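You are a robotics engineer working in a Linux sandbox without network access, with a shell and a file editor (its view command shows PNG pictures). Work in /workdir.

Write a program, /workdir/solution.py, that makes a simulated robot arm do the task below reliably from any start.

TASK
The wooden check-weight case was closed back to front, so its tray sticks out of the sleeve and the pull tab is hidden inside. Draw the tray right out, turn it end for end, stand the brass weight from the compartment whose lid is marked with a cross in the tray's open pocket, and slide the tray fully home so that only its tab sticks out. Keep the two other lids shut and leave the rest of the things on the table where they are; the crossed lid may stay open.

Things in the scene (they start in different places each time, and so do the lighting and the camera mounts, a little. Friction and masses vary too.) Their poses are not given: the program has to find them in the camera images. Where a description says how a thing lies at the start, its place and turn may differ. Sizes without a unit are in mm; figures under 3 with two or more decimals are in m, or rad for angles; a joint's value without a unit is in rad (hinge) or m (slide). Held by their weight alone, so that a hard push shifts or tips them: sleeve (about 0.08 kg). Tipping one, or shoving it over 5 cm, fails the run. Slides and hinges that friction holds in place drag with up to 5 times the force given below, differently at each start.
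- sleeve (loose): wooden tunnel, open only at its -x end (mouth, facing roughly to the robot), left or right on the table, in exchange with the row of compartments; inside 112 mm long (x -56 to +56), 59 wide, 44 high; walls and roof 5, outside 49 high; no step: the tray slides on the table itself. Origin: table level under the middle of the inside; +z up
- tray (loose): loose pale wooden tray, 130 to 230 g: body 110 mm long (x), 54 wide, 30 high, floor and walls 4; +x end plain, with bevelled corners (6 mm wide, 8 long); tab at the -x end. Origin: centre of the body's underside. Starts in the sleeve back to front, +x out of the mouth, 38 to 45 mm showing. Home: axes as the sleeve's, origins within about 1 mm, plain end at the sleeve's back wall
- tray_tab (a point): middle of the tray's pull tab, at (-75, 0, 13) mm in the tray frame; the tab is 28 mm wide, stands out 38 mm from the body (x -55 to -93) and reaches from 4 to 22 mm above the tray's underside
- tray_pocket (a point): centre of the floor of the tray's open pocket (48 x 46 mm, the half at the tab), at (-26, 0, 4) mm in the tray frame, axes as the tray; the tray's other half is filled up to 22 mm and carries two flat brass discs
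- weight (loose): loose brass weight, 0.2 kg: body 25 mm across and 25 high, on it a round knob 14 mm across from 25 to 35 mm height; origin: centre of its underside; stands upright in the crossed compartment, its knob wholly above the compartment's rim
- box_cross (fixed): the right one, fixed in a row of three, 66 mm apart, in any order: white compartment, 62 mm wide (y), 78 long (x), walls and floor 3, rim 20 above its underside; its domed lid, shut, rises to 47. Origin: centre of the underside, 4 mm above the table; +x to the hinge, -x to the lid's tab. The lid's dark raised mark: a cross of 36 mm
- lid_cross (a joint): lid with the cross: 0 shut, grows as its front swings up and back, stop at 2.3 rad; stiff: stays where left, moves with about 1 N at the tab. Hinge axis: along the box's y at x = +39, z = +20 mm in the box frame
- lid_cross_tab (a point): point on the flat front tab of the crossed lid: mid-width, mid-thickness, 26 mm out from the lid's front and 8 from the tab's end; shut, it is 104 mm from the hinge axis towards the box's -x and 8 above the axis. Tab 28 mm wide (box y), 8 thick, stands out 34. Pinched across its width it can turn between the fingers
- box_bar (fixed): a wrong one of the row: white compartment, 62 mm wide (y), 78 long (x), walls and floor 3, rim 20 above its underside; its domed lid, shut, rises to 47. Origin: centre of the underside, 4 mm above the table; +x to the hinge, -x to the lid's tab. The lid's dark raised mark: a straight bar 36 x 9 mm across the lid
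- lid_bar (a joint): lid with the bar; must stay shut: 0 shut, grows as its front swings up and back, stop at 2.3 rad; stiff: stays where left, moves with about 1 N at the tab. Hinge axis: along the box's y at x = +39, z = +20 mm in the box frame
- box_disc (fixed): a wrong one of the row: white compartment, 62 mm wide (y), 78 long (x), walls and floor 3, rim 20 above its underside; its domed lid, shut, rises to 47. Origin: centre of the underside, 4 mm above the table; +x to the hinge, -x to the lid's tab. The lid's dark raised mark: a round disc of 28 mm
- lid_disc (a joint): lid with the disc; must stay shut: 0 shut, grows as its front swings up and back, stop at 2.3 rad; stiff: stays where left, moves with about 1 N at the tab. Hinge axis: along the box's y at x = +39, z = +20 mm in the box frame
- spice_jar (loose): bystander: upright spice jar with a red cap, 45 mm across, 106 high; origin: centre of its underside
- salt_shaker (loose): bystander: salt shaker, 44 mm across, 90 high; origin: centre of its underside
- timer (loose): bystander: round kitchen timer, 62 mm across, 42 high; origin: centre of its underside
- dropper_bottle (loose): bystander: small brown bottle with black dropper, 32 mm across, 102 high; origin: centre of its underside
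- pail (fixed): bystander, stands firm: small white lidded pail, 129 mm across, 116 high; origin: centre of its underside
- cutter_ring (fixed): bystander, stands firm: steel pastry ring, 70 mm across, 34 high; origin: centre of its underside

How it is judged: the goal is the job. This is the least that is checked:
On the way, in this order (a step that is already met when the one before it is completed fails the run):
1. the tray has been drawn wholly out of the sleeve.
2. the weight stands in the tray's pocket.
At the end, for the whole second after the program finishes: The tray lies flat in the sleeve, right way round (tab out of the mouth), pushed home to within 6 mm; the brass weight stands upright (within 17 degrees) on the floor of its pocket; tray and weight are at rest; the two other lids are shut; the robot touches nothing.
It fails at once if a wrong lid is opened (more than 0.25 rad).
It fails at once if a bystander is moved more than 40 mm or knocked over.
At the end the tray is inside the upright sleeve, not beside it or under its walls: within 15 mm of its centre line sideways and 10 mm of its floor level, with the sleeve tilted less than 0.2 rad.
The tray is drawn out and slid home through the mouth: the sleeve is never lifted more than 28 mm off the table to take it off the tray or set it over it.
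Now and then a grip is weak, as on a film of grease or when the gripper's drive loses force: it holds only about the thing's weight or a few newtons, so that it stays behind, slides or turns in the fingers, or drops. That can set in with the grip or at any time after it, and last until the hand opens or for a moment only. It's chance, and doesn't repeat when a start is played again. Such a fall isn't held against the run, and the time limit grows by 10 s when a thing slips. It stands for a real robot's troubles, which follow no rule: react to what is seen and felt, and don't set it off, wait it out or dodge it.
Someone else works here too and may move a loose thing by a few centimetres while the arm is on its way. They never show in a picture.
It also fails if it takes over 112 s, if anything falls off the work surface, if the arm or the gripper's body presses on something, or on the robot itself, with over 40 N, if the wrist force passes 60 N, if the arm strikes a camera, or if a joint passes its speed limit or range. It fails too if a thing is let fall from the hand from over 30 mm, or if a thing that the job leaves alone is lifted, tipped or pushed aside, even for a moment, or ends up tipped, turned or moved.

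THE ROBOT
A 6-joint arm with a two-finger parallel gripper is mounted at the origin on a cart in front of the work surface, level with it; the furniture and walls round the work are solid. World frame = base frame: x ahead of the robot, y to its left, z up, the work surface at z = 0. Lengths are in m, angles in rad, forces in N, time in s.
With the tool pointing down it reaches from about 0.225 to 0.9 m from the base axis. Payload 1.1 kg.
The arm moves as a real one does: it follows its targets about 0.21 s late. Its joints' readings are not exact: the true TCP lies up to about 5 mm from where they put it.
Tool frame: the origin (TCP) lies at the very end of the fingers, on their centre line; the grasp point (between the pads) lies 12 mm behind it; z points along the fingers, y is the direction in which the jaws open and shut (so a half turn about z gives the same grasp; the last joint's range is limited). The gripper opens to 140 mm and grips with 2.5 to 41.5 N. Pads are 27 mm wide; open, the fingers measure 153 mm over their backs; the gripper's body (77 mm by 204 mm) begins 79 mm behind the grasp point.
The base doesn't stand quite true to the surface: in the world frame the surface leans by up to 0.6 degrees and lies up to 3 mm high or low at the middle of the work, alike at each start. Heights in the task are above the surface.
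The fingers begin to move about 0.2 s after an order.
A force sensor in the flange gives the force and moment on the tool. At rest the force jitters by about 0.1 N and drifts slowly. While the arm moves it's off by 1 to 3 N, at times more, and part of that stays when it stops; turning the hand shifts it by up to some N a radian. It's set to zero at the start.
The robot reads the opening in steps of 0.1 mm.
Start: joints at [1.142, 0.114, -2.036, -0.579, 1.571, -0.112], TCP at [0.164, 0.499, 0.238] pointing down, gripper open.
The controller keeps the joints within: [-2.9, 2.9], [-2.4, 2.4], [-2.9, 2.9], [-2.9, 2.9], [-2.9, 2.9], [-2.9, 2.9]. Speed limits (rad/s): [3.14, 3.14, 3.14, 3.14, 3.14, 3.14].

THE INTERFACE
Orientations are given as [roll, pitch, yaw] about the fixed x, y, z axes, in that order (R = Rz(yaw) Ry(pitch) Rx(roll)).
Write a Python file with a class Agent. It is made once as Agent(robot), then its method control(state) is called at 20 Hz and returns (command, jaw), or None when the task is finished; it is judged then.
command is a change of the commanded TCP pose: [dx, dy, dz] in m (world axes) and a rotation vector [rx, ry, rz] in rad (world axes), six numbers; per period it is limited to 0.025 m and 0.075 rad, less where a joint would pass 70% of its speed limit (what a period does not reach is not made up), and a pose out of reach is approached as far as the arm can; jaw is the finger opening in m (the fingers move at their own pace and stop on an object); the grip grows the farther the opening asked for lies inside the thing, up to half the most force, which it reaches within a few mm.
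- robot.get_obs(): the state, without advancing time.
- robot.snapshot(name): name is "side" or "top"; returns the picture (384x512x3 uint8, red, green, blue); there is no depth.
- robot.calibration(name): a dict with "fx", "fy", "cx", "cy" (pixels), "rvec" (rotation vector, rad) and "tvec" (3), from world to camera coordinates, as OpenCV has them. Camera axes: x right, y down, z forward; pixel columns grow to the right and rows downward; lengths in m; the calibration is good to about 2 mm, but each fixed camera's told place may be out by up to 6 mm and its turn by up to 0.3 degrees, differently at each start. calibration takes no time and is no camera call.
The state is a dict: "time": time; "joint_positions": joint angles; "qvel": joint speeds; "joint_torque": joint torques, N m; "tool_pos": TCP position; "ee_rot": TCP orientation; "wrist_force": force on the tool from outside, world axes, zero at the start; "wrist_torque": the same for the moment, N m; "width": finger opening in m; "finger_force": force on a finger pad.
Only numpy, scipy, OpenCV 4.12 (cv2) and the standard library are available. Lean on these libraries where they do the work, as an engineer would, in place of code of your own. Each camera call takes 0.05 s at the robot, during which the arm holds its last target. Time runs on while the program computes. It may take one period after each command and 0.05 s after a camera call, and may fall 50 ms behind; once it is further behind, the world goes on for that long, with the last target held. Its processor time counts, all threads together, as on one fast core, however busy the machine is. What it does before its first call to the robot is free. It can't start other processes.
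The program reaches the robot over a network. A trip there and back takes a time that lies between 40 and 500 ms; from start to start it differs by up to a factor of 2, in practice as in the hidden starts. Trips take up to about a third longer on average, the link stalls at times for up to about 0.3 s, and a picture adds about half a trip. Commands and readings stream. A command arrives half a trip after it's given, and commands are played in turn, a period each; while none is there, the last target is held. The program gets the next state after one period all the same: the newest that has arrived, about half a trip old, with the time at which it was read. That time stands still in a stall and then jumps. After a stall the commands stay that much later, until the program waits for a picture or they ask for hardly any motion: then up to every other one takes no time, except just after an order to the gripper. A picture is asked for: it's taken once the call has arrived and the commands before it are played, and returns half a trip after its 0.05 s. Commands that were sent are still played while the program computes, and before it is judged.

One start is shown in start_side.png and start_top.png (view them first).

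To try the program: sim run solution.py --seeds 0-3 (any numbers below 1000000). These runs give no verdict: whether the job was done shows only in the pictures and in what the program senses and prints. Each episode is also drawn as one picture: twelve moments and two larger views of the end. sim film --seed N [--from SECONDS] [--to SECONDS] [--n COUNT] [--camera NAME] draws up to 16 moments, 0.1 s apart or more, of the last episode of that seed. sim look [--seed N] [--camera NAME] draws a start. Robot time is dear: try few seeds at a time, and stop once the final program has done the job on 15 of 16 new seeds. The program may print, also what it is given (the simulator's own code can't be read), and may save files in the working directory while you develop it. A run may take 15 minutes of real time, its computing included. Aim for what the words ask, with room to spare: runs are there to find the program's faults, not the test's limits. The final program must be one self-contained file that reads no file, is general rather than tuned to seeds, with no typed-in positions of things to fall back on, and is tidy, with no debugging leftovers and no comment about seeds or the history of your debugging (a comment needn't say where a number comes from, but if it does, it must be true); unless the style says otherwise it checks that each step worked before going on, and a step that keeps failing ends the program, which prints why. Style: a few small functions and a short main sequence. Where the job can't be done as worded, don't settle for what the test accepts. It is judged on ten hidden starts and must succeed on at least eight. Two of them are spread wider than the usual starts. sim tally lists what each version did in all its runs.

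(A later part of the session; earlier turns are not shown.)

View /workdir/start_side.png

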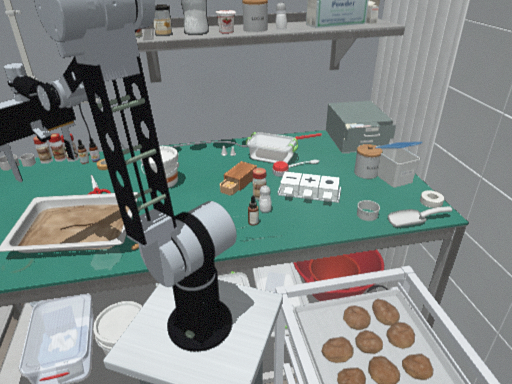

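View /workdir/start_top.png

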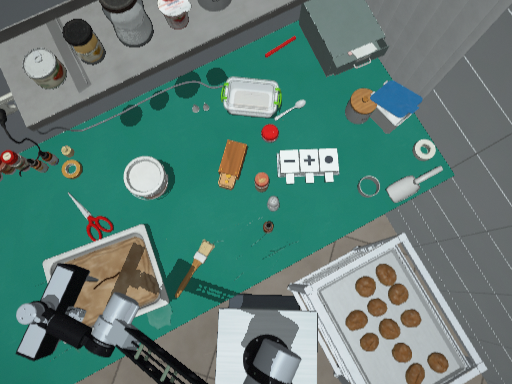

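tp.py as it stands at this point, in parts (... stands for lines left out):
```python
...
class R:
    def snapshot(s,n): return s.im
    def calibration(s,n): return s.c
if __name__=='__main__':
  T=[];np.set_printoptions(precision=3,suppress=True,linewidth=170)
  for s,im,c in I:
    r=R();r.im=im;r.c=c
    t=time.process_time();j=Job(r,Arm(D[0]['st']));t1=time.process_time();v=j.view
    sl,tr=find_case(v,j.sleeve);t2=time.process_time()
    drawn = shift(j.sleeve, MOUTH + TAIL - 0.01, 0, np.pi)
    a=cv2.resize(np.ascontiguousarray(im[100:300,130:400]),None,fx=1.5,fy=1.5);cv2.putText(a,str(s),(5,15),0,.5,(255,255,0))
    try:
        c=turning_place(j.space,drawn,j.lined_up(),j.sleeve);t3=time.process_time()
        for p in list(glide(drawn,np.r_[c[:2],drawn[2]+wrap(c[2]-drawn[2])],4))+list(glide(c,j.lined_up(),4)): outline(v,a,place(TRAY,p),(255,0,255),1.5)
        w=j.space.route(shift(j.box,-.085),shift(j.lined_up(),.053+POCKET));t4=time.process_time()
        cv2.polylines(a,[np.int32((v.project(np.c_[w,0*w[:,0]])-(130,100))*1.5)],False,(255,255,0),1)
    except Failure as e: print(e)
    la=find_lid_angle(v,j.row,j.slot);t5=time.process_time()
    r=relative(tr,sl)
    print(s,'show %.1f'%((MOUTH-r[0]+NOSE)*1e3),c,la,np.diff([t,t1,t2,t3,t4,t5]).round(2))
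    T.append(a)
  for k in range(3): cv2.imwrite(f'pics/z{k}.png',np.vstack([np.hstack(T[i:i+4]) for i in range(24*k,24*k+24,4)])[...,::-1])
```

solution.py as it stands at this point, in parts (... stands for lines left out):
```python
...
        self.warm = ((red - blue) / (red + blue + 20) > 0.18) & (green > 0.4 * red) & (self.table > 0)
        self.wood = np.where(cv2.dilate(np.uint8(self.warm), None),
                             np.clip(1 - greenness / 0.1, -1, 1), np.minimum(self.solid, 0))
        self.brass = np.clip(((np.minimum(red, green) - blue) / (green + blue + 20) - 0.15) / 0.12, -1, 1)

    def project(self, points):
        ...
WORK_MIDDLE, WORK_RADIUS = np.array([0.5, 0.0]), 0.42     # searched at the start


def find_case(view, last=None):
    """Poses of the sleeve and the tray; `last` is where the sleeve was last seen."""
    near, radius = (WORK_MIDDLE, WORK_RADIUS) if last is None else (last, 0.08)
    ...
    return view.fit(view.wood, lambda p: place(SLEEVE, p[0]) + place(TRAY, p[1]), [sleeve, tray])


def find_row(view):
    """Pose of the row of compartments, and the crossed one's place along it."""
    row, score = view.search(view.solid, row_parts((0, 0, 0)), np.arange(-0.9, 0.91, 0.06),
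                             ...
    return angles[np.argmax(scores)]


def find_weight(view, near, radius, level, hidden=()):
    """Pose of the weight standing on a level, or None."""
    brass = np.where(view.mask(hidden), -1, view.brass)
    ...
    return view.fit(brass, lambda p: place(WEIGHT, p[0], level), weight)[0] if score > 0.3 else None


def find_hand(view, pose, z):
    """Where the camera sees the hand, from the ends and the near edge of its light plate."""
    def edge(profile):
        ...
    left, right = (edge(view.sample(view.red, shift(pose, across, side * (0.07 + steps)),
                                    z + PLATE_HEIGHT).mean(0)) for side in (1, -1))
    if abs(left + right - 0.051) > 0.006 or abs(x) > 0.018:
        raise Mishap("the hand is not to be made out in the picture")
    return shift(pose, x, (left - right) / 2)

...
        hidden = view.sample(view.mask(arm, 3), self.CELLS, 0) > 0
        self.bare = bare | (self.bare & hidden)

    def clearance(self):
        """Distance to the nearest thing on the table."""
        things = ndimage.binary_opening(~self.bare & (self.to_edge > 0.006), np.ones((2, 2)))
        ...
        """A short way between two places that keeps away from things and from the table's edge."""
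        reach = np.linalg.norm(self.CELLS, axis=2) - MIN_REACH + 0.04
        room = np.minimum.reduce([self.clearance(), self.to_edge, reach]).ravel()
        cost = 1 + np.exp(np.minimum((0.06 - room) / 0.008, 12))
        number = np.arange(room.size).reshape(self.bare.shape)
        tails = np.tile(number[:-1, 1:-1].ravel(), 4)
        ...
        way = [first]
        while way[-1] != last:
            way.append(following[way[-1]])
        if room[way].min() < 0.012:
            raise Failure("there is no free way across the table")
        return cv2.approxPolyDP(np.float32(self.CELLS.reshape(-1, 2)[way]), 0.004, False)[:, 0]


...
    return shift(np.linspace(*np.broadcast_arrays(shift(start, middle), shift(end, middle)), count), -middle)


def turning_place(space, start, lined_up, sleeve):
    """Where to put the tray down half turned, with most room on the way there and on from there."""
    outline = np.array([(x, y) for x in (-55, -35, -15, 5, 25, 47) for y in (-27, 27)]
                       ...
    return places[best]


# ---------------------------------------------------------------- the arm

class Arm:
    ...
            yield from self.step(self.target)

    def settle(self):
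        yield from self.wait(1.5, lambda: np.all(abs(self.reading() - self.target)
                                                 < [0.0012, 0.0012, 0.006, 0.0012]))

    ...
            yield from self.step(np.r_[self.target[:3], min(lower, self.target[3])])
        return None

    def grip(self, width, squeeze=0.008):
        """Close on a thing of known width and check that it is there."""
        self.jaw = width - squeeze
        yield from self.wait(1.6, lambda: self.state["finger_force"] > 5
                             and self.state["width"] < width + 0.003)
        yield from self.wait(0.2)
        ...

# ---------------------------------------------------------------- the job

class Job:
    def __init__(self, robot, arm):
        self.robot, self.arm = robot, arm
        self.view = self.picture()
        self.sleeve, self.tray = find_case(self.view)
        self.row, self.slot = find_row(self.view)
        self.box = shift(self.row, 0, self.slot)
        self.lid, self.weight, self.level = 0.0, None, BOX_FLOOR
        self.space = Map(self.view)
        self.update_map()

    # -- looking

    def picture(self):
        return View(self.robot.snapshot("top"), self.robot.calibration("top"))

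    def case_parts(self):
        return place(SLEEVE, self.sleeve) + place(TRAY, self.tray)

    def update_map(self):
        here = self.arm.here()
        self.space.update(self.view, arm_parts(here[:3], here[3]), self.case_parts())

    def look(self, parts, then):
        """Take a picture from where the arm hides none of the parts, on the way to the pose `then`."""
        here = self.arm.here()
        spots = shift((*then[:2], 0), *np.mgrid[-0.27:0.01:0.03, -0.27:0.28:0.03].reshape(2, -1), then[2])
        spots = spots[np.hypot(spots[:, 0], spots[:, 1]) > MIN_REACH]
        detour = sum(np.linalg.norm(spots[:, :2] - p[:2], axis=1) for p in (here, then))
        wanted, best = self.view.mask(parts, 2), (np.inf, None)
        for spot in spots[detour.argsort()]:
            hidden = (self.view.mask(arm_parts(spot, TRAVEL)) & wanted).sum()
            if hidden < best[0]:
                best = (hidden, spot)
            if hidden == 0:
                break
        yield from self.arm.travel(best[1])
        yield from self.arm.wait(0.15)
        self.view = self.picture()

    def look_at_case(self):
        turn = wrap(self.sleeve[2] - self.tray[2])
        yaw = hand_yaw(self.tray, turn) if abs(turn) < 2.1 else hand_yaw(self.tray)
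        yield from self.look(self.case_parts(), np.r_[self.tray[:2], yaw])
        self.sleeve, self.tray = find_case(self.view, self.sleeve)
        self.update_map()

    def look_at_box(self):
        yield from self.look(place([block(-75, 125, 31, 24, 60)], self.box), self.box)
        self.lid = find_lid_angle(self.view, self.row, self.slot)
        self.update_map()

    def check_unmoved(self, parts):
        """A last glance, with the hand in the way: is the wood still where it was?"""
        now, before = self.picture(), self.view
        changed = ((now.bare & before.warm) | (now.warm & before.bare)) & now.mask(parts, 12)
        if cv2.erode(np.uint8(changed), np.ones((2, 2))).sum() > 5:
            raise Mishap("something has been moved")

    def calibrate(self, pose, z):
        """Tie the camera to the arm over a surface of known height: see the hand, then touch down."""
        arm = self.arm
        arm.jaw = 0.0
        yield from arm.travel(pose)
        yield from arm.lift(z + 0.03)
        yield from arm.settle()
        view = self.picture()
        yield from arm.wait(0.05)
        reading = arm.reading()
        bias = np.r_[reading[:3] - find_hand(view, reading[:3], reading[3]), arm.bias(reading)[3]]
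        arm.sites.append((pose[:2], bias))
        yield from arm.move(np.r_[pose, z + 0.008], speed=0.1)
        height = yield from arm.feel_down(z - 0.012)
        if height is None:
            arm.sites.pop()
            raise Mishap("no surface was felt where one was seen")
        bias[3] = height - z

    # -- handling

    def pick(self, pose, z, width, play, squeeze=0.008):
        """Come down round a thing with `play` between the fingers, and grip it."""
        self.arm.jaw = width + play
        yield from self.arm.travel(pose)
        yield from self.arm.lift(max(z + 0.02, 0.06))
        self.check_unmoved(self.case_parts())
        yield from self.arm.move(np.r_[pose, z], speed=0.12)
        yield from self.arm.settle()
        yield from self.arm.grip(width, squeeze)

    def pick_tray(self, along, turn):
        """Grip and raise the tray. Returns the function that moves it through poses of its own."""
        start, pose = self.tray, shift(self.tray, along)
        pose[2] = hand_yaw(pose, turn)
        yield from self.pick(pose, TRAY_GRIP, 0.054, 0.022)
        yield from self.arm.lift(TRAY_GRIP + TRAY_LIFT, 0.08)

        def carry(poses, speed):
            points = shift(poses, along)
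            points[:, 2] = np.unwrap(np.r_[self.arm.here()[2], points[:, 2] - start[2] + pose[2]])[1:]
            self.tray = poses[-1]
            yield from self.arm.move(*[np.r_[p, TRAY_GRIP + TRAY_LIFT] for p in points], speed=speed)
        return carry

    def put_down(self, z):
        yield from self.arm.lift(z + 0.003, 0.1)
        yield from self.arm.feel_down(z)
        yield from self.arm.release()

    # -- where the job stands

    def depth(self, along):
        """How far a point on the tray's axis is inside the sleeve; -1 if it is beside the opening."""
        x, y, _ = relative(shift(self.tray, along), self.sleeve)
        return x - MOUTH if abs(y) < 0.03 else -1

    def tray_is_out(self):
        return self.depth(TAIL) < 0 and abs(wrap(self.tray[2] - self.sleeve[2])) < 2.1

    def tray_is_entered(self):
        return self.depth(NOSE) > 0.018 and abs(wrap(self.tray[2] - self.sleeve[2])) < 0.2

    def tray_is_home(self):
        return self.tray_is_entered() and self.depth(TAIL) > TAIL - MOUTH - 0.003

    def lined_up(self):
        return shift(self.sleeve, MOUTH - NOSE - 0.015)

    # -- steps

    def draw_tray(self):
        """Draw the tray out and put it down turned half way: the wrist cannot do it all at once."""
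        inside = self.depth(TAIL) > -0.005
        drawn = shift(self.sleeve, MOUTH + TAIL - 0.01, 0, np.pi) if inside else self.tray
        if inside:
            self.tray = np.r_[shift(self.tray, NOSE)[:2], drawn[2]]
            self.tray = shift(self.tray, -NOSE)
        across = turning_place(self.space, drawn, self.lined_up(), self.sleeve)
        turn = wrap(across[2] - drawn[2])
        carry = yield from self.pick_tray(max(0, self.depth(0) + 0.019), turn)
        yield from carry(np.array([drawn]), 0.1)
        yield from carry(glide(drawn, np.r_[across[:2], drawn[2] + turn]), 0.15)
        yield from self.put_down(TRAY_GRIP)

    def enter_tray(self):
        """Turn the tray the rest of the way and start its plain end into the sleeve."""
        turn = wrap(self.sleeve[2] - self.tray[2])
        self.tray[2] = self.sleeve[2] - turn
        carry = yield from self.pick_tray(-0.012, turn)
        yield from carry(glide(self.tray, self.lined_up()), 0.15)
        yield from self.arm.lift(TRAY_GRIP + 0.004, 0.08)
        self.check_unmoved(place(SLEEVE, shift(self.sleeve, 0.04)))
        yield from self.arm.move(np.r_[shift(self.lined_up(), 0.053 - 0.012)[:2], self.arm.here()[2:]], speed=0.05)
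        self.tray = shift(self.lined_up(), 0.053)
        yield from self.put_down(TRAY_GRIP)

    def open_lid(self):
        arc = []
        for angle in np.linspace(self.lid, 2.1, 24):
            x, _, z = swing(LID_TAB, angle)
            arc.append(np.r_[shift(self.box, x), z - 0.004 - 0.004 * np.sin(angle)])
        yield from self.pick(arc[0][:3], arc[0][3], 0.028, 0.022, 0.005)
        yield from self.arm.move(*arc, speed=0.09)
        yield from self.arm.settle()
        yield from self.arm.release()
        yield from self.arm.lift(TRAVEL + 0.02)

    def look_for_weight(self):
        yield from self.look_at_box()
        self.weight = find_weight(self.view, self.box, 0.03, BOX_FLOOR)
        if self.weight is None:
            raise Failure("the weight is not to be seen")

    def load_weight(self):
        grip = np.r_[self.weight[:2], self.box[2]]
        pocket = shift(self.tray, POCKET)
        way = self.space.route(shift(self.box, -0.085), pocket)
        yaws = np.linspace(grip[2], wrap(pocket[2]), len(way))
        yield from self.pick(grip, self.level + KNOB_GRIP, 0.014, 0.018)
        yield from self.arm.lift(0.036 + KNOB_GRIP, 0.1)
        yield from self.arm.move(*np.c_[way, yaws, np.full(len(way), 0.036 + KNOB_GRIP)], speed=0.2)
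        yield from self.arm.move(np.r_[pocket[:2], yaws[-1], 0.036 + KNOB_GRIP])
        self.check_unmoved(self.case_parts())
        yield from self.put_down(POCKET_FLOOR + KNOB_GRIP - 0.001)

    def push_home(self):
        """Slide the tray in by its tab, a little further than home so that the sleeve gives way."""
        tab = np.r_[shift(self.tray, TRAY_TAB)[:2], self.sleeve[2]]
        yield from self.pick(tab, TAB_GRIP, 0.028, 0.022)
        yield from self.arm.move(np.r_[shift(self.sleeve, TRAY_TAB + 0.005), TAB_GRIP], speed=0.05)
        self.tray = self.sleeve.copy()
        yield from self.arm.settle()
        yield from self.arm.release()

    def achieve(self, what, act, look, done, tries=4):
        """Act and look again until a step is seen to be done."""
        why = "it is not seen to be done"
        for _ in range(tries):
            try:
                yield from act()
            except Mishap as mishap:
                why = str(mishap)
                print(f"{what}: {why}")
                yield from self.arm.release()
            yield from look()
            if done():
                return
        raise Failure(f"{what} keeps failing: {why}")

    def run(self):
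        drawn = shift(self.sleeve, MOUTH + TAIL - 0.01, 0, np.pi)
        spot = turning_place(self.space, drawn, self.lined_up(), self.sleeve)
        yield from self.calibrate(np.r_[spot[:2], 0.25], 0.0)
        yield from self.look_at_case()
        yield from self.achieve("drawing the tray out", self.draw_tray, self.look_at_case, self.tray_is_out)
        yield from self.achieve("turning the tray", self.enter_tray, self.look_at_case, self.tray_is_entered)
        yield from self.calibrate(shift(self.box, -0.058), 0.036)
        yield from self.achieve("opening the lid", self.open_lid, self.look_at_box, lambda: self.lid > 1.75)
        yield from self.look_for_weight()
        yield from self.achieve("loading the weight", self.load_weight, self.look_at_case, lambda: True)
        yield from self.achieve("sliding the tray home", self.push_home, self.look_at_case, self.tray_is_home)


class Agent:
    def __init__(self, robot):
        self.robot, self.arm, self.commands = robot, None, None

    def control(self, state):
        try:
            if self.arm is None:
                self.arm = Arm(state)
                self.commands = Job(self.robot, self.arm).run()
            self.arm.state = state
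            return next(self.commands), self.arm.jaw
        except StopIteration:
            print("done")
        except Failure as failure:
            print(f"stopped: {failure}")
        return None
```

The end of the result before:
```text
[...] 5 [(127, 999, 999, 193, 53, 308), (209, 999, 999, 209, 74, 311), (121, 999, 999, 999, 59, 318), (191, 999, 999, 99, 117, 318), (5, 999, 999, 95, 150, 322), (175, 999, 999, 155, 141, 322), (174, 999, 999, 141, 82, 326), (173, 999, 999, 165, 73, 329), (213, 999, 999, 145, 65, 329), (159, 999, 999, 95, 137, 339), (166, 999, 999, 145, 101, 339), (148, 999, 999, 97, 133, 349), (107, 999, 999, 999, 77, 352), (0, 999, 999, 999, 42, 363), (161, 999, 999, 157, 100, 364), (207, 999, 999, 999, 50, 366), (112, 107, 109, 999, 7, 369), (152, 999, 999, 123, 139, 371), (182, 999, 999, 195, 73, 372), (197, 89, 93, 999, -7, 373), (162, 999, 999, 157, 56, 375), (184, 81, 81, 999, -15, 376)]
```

```bash
cd /workdir; python3 - <<'E'
s=open('solution.py').read()
def rep(a,b,cnt=1):
    global s
    assert s.count(a)>=1,a
    s=s.replace(a,b)
def between(a,b,new):
    global s
    i=s.index(a);j=s.index(b,i);s=s[:i]+new+s[j:]
rep("(green + blue + 20) - 0.15) / 0.12, -1, 1)","(green + blue + 20) - 0.07) / 0.06, -1, 1)")
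between('def find_case','def find_row','''def find_sleeve(view, last=None):
    """Rough pose of the sleeve; `last` is where it was last seen."""
    near, radius = (WORK_MIDDLE, WORK_RADIUS) if last is None else (last, 0.08)
    sleeve, score = view.search(view.wood, SLEEVE, np.arange(-1.0, 1.01, 0.1), near, radius)
    if score < 0.35:
        raise Failure("the sleeve is not to be seen")
    return sleeve


def find_case(view, last=None):
    """Poses of the sleeve and of the tray, which at first is in the sleeve and later may be out."""
    sleeve = find_sleeve(view, last)
    outside = view.wood * ~view.mask(place(SLEEVE, sleeve), 1)
    tray, score = view.search(outside, TRAY, sleeve[2] + np.array([0, np.pi]), shift(sleeve, -0.06), 0.075)
    if last is not None:
        loose, match = view.search(outside, TRAY, np.arange(48) * np.pi / 24, shift(sleeve, -0.13),
                                   0.26, cell=0.004)
        if match > max(score, 0.45):
            tray, score = loose, match
    if score < 0.04:
        raise Failure("the tray is not to be seen")
    return view.fit(view.wood, lambda p: place(SLEEVE, p[0]) + place(TRAY, p[1]), [sleeve, tray])


''')
between('def find_weight','def find_hand','''def find_weight(view, near, radius, level, others=False):
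    """Pose of the weight standing on a level, or None. `others` masks things of like colour."""
    brass = np.where(others, -1, view.brass)
    weight, score = view.search(brass, WEIGHT, [0], near, radius, level, cell=0.002)
    return view.fit(brass, lambda p: place(WEIGHT, p[0], level), weight)[0] if score > 0.3 else None


''')
between('    def clearance','    def at(','''    def clearance(self, sleeve=None):
        """Distance to the nearest thing on the table, without the tray; the sleeve counts if given."""
        things = ndimage.binary_opening(~self.bare & (self.to_edge > 0.006), np.ones((2, 2)))
        if sleeve is not None:
            corners = (place(SLEEVE, sleeve)[0][:, :2] - self.CORNER) / self.CELL
            things = cv2.fillConvexPoly(np.uint8(things), cv2.convexHull(np.int32(corners[:, ::-1] + 0.5)), 1) > 0
        return self.distances(~things)

''')
between('    def route','        cost = 1 +','''    def route(self, start, end, sleeve):
        """A short way that keeps away from things and from the table's edge, or None if too narrow."""
        clearance, reach = self.clearance(sleeve), np.linalg.norm(self.CELLS, axis=2) - MIN_REACH
        room = np.minimum.reduce([clearance, self.to_edge + 0.02, reach + 0.05]).ravel()
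''')
rep("(0.06 - room) / 0.008, 12","(0.05 - room) / 0.008, 12")
rep('''        if room[way].min() < 0.012:
            raise Failure("there is no free way across the table")
''','''        if room[way[6:-6]].min(initial=1) < 0.028:
            return None
''')
between('def turning_place','# ---------------------------------------------------------------- the arm','''def tray_room(space, poses, sleeve):
    """The least gap between the tray, with the fingers round it, and anything else."""
    outline = np.array(list(product((-55, -35, -15, 5, 25, 47), (-27, 27))) + [(55, 0)]
                       + list(product((-93, -74), (-14, 14))) + list(product((-12, 30), (-36, 36)))) / 1000
    return space.at(space.clearance(sleeve), shift(poses[..., None, :], *outline.T)).min(-1)


def drawn_out(sleeve):
    return shift(sleeve, MOUTH + TAIL - 0.012, 0, np.pi)


def lined_up(sleeve):
    return shift(sleeve, MOUTH - NOSE - 0.016)


def free_heading(space, sleeve):
    """The sleeve's pose; if something lies in the tray's way, the least swivel that clears it."""
    side, turn = (a.ravel() for a in np.meshgrid(np.r_[-0.015:0.016:0.005], np.r_[-0.45:0.46:0.025]))
    poses = np.vstack([sleeve, shift(sleeve, 0, side, turn)])
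    room = space.at(space.clearance(), shift(poses[:, None], np.r_[-0.19:0.04:0.01])).min(1) - 0.033
    if room[0] > 0:
        return sleeve
    return poses[1 + np.argmin(np.exp(-room[1:] / 0.008) + 2 * abs(turn) + 15 * abs(side))]


def turning_place(space, start, sleeve):
    """Where to put the tray down half turned, with most room on the way there and on to the mouth."""
    grid = np.meshgrid(np.r_[-0.24:0.0:0.012], np.r_[-0.216:0.217:0.012], [-np.pi / 2, np.pi / 2])
    places = shift(sleeve, *(a.ravel() for a in grid))
    places = places[(space.at(space.to_edge, places) > 0.045)
                    & (np.hypot(places[:, 0], places[:, 1]) > MIN_REACH + 0.015)]
    origins = np.tile(start, (len(places), 1))
    origins[:, 2] = places[:, 2] + wrap(start[2] - places[:, 2])
    poses = np.concatenate([glide(origins, places), glide(places, lined_up(sleeve))])
    room = tray_room(space, poses, sleeve)
    overhang = special.expit((0.03 - space.at(space.to_edge, poses)) / 0.01)
    cost = ((np.exp(-room / 0.008) + 0.3 * overhang).mean(0)
            + 0.2 * np.linalg.norm((places - lined_up(sleeve))[:, :2], axis=1))
    best = cost.argmin()
    if room[2:-2, best].min() < -0.002:
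        raise Failure("there is no room to turn the tray")
    return places[best]


''')
between('class Job:','class Agent:','''class Job:
    def __init__(self, robot, arm):
        self.robot, self.arm = robot, arm
        self.view = self.picture()
        self.sleeve, self.tray = find_case(self.view)
        self.row, self.slot = find_row(self.view)
        self.box = shift(self.row, 0, self.slot)
        self.lid, self.weight, self.level, self.loaded = 0.0, None, BOX_FLOOR, False
        self.lost_at = None      # where the hand was when the last attempt went wrong
        self.space = Map(self.view)
        self.update_map()

    # -- looking

    def picture(self):
        return View(self.robot.snapshot("top"), self.robot.calibration("top"))

    def case_parts(self):
        return place(SLEEVE, self.sleeve) + place(TRAY, self.tray)

    def update_map(self):
        here = self.arm.here()
        self.space.update(self.view, arm_parts(here[:3], here[3]), self.case_parts())

    def look(self, parts, then):
        """Take a picture from where the arm hides none of the parts, on the way to the pose `then`."""
        if self.lost_at is not None:
            parts = parts + place([cylinder(90, 0, 30)], self.lost_at)
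        spots = shift((*then[:2], 0), *np.mgrid[-0.27:0.01:0.03, -0.3:0.31:0.03].reshape(2, -1), then[2])
        spots = spots[(np.hypot(spots[:, 0], spots[:, 1]) > MIN_REACH) & (abs(spots[:, 1]) < 0.45)]
        detour = sum(np.linalg.norm(spots[:, :2] - p[:2], axis=1) for p in (self.arm.here(), then))
        wanted, best = self.view.mask(parts, 2), (np.inf, None)
        for spot in spots[detour.argsort()]:
            hidden = np.count_nonzero(self.view.mask(arm_parts(spot, TRAVEL)) & wanted)
            if hidden < best[0]:
                best = (hidden, spot)
            if hidden == 0:
                break
        yield from self.arm.travel(best[1])
        yield from self.arm.wait(0.15)
        self.view = self.picture()

    def look_at_case(self):
        turn = wrap(self.sleeve[2] - self.tray[2])
        yaw = hand_yaw(self.tray, turn if abs(turn) < 2.1 else 0)
        yield from self.look(self.case_parts(), np.r_[self.tray[:2], yaw])
        self.sleeve, self.tray = find_case(self.view, self.sleeve)
        self.update_map()

    def look_at_box(self):
        yield from self.look(place([block(-75, 125, 31, 24, 60)], self.box), self.box)
        self.lid = find_lid_angle(self.view, self.row, self.slot)
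        self.weight, self.level = find_weight(self.view, self.box, 0.03, BOX_FLOOR), BOX_FLOOR
        self.update_map()

    def look_for_weight(self):
        """See the case again and, unless the weight was set down in it, find where that has got to."""
        others = self.view.warm
        yield from self.look_at_case()
        if self.loaded:
            return
        others = cv2.dilate(np.uint8(others & ~self.view.mask(place(WEIGHT, self.weight, self.level), 3)), None)
        others = (others > 0) | self.view.mask(self.case_parts(), 1)
        weight = find_weight(self.view, self.lost_at, 0.1, 0.0, others)
        if weight is None and np.hypot(*(self.lost_at - shift(self.tray, POCKET))[:2]) < 0.03:
            self.weight, self.level = shift(self.tray, POCKET), POCKET_FLOOR    # the grip will tell
        elif weight is not None and abs(relative(weight, self.box)[:2]).max() > 0.04:
            self.weight, self.level = weight, 0.0
        else:
            yield from self.look_at_box()

    def case_has_moved(self):
        """A last glance, with the hand in the way: is the wood still where it was?"""
        now, before = self.picture(), self.view
        changed = ((now.bare & before.warm) | (now.warm & before.bare)) & now.mask(self.case_parts(), 12)
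        return cv2.erode(np.uint8(changed), np.ones((2, 2))).sum() > 5

    def calibrate(self, pose, z):
        """Tie the camera to the arm over a surface of known height: see the hand, then touch down."""
        arm = self.arm
        arm.jaw = 0.0
        yield from arm.travel(pose)
        yield from arm.lift(z + 0.03)
        yield from arm.settle()
        view = self.picture()
        yield from arm.wait(0.05)
        reading = arm.reading()
        bias = np.r_[reading[:3] - find_hand(view, reading[:3], reading[3]), arm.bias(reading)[3]]
        arm.sites.append((pose[:2], bias))
        yield from arm.move(np.r_[pose, z + 0.006], speed=0.1)
        height = yield from arm.feel_down(z - 0.012)
        if height is None:
            raise Failure("no surface was felt where one was seen")
        bias[3] = height - z

    # -- handling

    def grip_tray(self, pose, z, width):
        self.arm.jaw = width + 0.022
        yield from self.arm.travel(pose)
        yield from self.arm.lift(0.06)
        if self.case_has_moved():
            raise Mishap("the case has been moved")
        yield from self.arm.move(np.r_[pose, z], speed=0.12)
        yield from self.arm.grip(width)

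    def pick_tray(self, along, turn):
        """Grip and raise the tray. Returns the function that moves it through poses of its own."""
        pose = shift(self.tray, along)
        pose[2] = hand_yaw(pose, turn)
        twist = pose[2] - self.tray[2]
        yield from self.grip_tray(pose, TRAY_GRIP, 0.054)
        yield from self.arm.lift(TRAY_GRIP + TRAY_LIFT, 0.08)

        def carry(poses, speed):
            points = shift(poses, along, 0, twist)
            points[:, 2] = np.unwrap(np.r_[self.arm.here()[2], points[:, 2]])[1:]
            self.tray = poses[-1]
            yield from self.arm.move(*[np.r_[p, TRAY_GRIP + TRAY_LIFT] for p in points], speed=speed)
        return carry

    def put_down(self, z):
        yield from self.arm.lift(z + 0.003, 0.08)
        yield from self.arm.feel_down(z)
        yield from self.arm.release()

    # -- where the job stands

    def depth(self, along):
        """How far a point on the tray's axis is inside the sleeve; -1 if it is beside the opening."""
        x, y, _ = relative(shift(self.tray, along), self.sleeve)
        return x - MOUTH if abs(y) < 0.03 else -1

    def tray_is_out(self):
        return self.depth(TAIL) < 0 and abs(wrap(self.tray[2] - self.sleeve[2])) < 2.1

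    def tray_is_entered(self):
        return self.depth(NOSE) > 0.018 and abs(wrap(self.tray[2] - self.sleeve[2])) < 0.2

    def tray_is_home(self):
        return self.tray_is_entered() and self.depth(TAIL) > TAIL - MOUTH - 0.003

    # -- steps

    def draw_tray(self):
        """Draw the tray out and put it down turned half way: the wrist cannot do it all at once."""
        sleeve, way = self.sleeve, [self.tray]
        if self.depth(TAIL) > 0:
            start = relative(self.tray, sleeve)[0]
            self.tray = shift(np.r_[shift(self.tray, NOSE)[:2], sleeve[2] + np.pi], -NOSE)
            if self.depth(TAIL) > 0.08:
                sleeve = free_heading(self.space, sleeve)
            play = 0.05 * np.sign(sleeve[2] - self.sleeve[2])     # of the tray in the sleeve
            way = [shift(shift(sleeve, 0, 0, a), start, 0, np.pi) for a in (play, 0)] + [drawn_out(sleeve)]
        across = turning_place(self.space, way[-1], sleeve)
        turn = wrap(across[2] - way[-1][2])
        carry = yield from self.pick_tray(max(0, self.depth(0) + 0.02), turn)
        self.sleeve = sleeve
        yield from carry(np.array(way), 0.08)
        yield from carry(glide(way[-1], np.r_[across[:2], way[-1][2] + turn]), 0.15)
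        yield from self.put_down(TRAY_GRIP)

    def enter_tray(self):
        """Turn the tray the rest of the way and start its plain end into the sleeve."""
        turn = wrap(self.sleeve[2] - self.tray[2])
        self.tray[2] = self.sleeve[2] - turn
        way = glide(self.tray, lined_up(self.sleeve))
        if abs(turn) > 1 and tray_room(self.space, way, self.sleeve)[1:-2].min() < 0.002:
            across = turning_place(self.space, self.tray, self.sleeve)
            way = np.vstack([glide(self.tray, across), glide(across, lined_up(self.sleeve))])
        carry = yield from self.pick_tray(-0.012, turn)
        yield from carry(way, 0.15)
        self.view = view = self.picture()
        held = place(TRAY, self.tray, TRAY_LIFT)
        self.sleeve = view.fit(view.wood, lambda p: place(SLEEVE, p[0]) + held, find_sleeve(view, self.sleeve))[0]
        yield from carry(np.array([lined_up(self.sleeve), shift(self.sleeve, MOUTH - NOSE + 0.04)]), 0.05)
        yield from self.put_down(TRAY_GRIP)

    def open_lid(self):
        """Pinch the tab and lead it round the hinge; it turns between the fingers."""
        arm, arc = self.arm, []
        for angle in np.linspace(self.lid, 2.1, 24):
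            x, _, z = swing(LID_TAB, angle)
            arc.append(np.r_[shift(self.box, x), z - 0.004 - 0.004 * np.sin(angle)])
        arm.jaw = 0.052
        if np.hypot(*(arm.here() - arc[0])[:2]) > 0.02:
            yield from arm.travel(arc[0][:3])
        else:
            yield from arm.move(np.r_[arc[0][:3], arc[0][3] + 0.02], speed=0.1)
        yield from arm.wait(1.0, lambda: arm.state["width"] > 0.048)
        yield from arm.move(arc[0], speed=0.12)
        yield from arm.grip(0.028)
        yield from arm.move(*arc, speed=0.09)
        yield from arm.wait(0.3)
        yield from arm.release()
        yield from arm.lift(TRAVEL + 0.015)

    def load_weight(self):
        """Carry the weight by its knob, low and round the bystanders where there is a way."""
        arm, low = self.arm, 0.036 + KNOB_GRIP
        if self.weight is None:
            raise Failure("the weight is not to be seen standing anywhere")
        grip, pocket = np.r_[self.weight[:2], self.box[2]], shift(self.tray, POCKET)
        way = self.space.route(shift(self.box, -0.085) if self.level == BOX_FLOOR else grip, pocket, self.sleeve)
        arm.jaw = 0.032
        yield from arm.travel(grip)
        yield from arm.lift(self.level + 0.038, 0.2)
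        if (yield from arm.feel_down(self.level + KNOB_GRIP)) is not None:
            raise Mishap("the fingers met something beside the knob")
        yield from arm.grip(0.014)
        yield from arm.lift(low, 0.08)
        if way is not None:
            yaws = np.linspace(grip[2], hand_yaw(pocket), len(way))
            yield from arm.move(*np.c_[way, yaws, np.full(len(way), low)], speed=0.2)
        for _ in range(3):
            pocket = np.r_[shift(self.tray, POCKET)[:2], hand_yaw(self.tray)]
            if np.hypot(*(arm.here()[:2] - pocket[:2])) > 0.01:
                yield from arm.travel(pocket)
            yield from arm.move(np.r_[pocket, low], speed=0.15)
            if not self.case_has_moved():
                break
            yield from self.look_at_case()
        else:
            raise Failure("the case keeps moving")
        yield from arm.lift(POCKET_FLOOR + KNOB_GRIP + 0.005, 0.08)
        if (yield from arm.feel_down(POCKET_FLOOR + KNOB_GRIP - 0.005)) is None:
            raise Mishap("the weight did not meet the pocket's floor")
        yield from arm.release(0.012)
        self.loaded = True

    def push_home(self):
        """Slide the tray in by its tab, a little further than home so that the sleeve gives way."""
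        yield from self.grip_tray(np.r_[shift(self.tray, TRAY_TAB)[:2], self.sleeve[2]], TAB_GRIP, 0.028)
        yield from self.arm.move(np.r_[shift(self.sleeve, TRAY_TAB + 0.005), TAB_GRIP], speed=0.05)
        self.tray = self.sleeve.copy()
        yield from self.arm.wait(0.3)
        yield from self.arm.release()

    def achieve(self, what, act, look, done, tries=4):
        """Act and look again until a step is seen to be done."""
        for _ in range(tries):
            why, self.lost_at = "it is not seen to be done", None
            try:
                yield from act()
            except Mishap as mishap:
                why, self.lost_at = str(mishap), (self.arm.reading() - self.arm.bias(self.arm.target))[:3]
                yield from self.arm.release()
            yield from look()
            self.lost_at = None
            if done():
                return
            print(f"{what}: {why}")
        raise Failure(f"{what} keeps failing")

    def run(self):
        heading = free_heading(self.space, self.sleeve)
        bare_spot = turning_place(self.space, drawn_out(heading), heading)
        yield from self.calibrate(np.r_[bare_spot[:2], 0.25], 0.0)
        yield from self.look_at_case()
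        yield from self.achieve("drawing the tray out", self.draw_tray, self.look_at_case, self.tray_is_out)
        yield from self.achieve("turning the tray", self.enter_tray, self.look_at_case, self.tray_is_entered)
        yield from self.calibrate(shift(self.box, -0.058), 0.036)
        yield from self.achieve("opening the lid", self.open_lid, self.look_at_box, lambda: self.lid > 1.75)
        yield from self.achieve("loading the weight", self.load_weight, self.look_for_weight, lambda: self.loaded)
        yield from self.achieve("sliding the tray home", self.push_home, self.look_at_case, self.tray_is_home)


''')
rep('''        raise Mishap("the hand is not''','''        raise Failure("the hand is not''')
rep('''    def grip(self, width, squeeze=0.008):
        """Close on a thing of known width and check that it is there."""
        self.jaw = width - squeeze
''','''    def grip(self, width):
        """Close on a thing of known width and check that it is there."""
        yield from self.settle()
        self.jaw = width - 0.008
''')
rep("yield from self.wait(1.5, lambda: np.all","yield from self.wait(1.0, lambda: np.all")
open('solution.py','w').write(s)

s=open('tp.py').read()
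s=s[:s.index("if __name__")]+'''if __name__=='__main__':
  T=[];np.set_printoptions(precision=3,suppress=True,linewidth=170)
  for s,im,c in I:
    r=R();r.im=im;r.c=c
    j=Job(r,Arm(D[0]['st']));v=j.view
    sl,tr=find_case(v,j.sleeve)
    assert np.abs(relative(tr,j.tray)[:2]).max()<.005,s
    h=free_heading(j.space,j.sleeve);drawn=drawn_out(h)
    a=cv2.resize(np.ascontiguousarray(im[100:300,130:400]),None,fx=1.5,fy=1.5);cv2.putText(a,str(s),(5,15),0,.5,(255,255,0))
    outline(v,a,place(SLEEVE,h),(0,0,255),1.5);rm=-1;w=None
    try:
        c=turning_place(j.space,drawn,h)
        P=np.vstack([glide(drawn,np.r_[c[:2],drawn[2]+wrap(c[2]-drawn[2])],20),glide(c,lined_up(h),20)])
        rm=tray_room(j.space,P,None).min();rs=tray_room(j.space,P,h).min()
        for p in P[[0,6,13,19,26,33,39]]: outline(v,a,place(TRAY,p),(255,0,255),1.5)
        w=j.space.route(shift(j.box,-.085),shift(h,MOUTH-NOSE+.04+POCKET),h)
        if w is not None: cv2.polylines(a,[np.int32((v.project(np.c_[w,0*w[:,0]])-(130,100))*1.5)],False,(255,255,0),1)
    except Failure as e: print(s,e)
    ln=0 if w is None else np.linalg.norm(np.diff(w,axis=0),axis=1).sum()
    if rm<0.012 or rs<0.006 or w is None or ln>.75 or np.any(h!=j.sleeve):
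        print(s,relative(h,j.sleeve),'room %.1f %.1f len %.2f'%(rm*1e3,rs*1e3,ln));T.append(a)
  while len(T)%5:T.append(0*T[0])
  cv2.imwrite(f'pics/z.png',np.vstack([np.hstack(T[i:i+5]) for i in range(0,len(T),5)])[...,::-1])
'''
open('tp.py','w').write(s)
E
OMP_NUM_THREADS=1 python3 tp.py
```

View /workdir/pics/z.png

```text
0 [0. 0. 0.] room 4.8 4.8 len 0.46
4 [0.    0.    0.375] room 16.0 11.3 len 0.44
8 [ 0.   0.  -0.4] room 7.2 7.2 len 0.64
102 [ 0.    0.   -0.15] room 16.4 10.7 len 0.61
104 [ 0.     0.    -0.275] room 19.3 12.5 len 0.61
105 [ 0.     0.    -0.175] room 13.3 8.7 len 0.59
111 [0.   0.   0.25] room 14.4 9.0 len 0.50
112 [0.    0.    0.275] room 19.2 10.1 len 0.38
113 [0. 0. 0.] room 3.5 3.5 len 0.47
116 [ 0.   0.  -0.2] room 7.6 6.7 len 0.60
120 [0.   0.   0.15] room 17.8 11.2 len 0.45
129 [0. 0. 0.] room 26.6 5.5 len 0.49
131 [ 0.     0.    -0.325] room 15.9 9.8 len 0.45
133 [0. 0. 0.] room 11.1 10.6 len 0.60
139 [ 0.   0.  -0.4] room 16.1 12.5 len 0.50
148 [0. 0. 0.] room 6.1 6.1 len 0.49
150 [ 0.     0.    -0.425] room 15.8 11.1 len 0.46
153 [ 0.     0.    -0.225] room 12.9 10.0 len 0.64
163 [0. 0. 0.] room 6.3 6.3 len 0.33
165 [ 0.     0.005 -0.45 ] room 14.3 11.9 len 0.57
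167 [ 0.     0.    -0.175] room 17.0 10.9 len 0.57
176 [0. 0. 0.] room 11.8 11.8 len 0.46
179 [ 0.   0.  -0.3] room 19.3 9.9 len 0.55
181 [0.   0.   0.25] room 15.2 9.3 len 0.54
184 [ 0.    0.   -0.45] room 12.4 9.6 len 0.57
188 [0. 0. 0.] room 11.5 8.4 len 0.49
189 [0.  0.  0.3] room 6.6 6.6 len 0.51
192 [ 0.    0.   -0.35] room 16.1 11.9 len 0.47
194 [0. 0. 0.] room 9.9 9.8 len 0.34
195 [ 0.     0.    -0.125] room 13.2 10.4 len 0.50
197 [0.    0.    0.375] room 17.9 11.0 len 0.49
199 [ 0.     0.    -0.125] room 18.3 9.3 len 0.59
200 [0.    0.    0.225] room 16.9 12.8 len 0.39
201 [ 0.     0.015 -0.175] room 15.4 12.2 len 0.49
204 [0. 0. 0.] room 4.4 4.4 len 0.44
205 [0. 0. 0.] room 6.8 6.8 len 0.49
206 [0. 0. 0.] room 3.0 3.0 len 0.45
207 there is no room to turn the tray
207 [0. 0. 0.] room -1000.0 3.0 len 0.00
216 [ 0.     0.    -0.225] room 13.5 11.3 len 0.00
217 [ 0.     0.    -0.425] room 11.6 9.8 len 0.42
```

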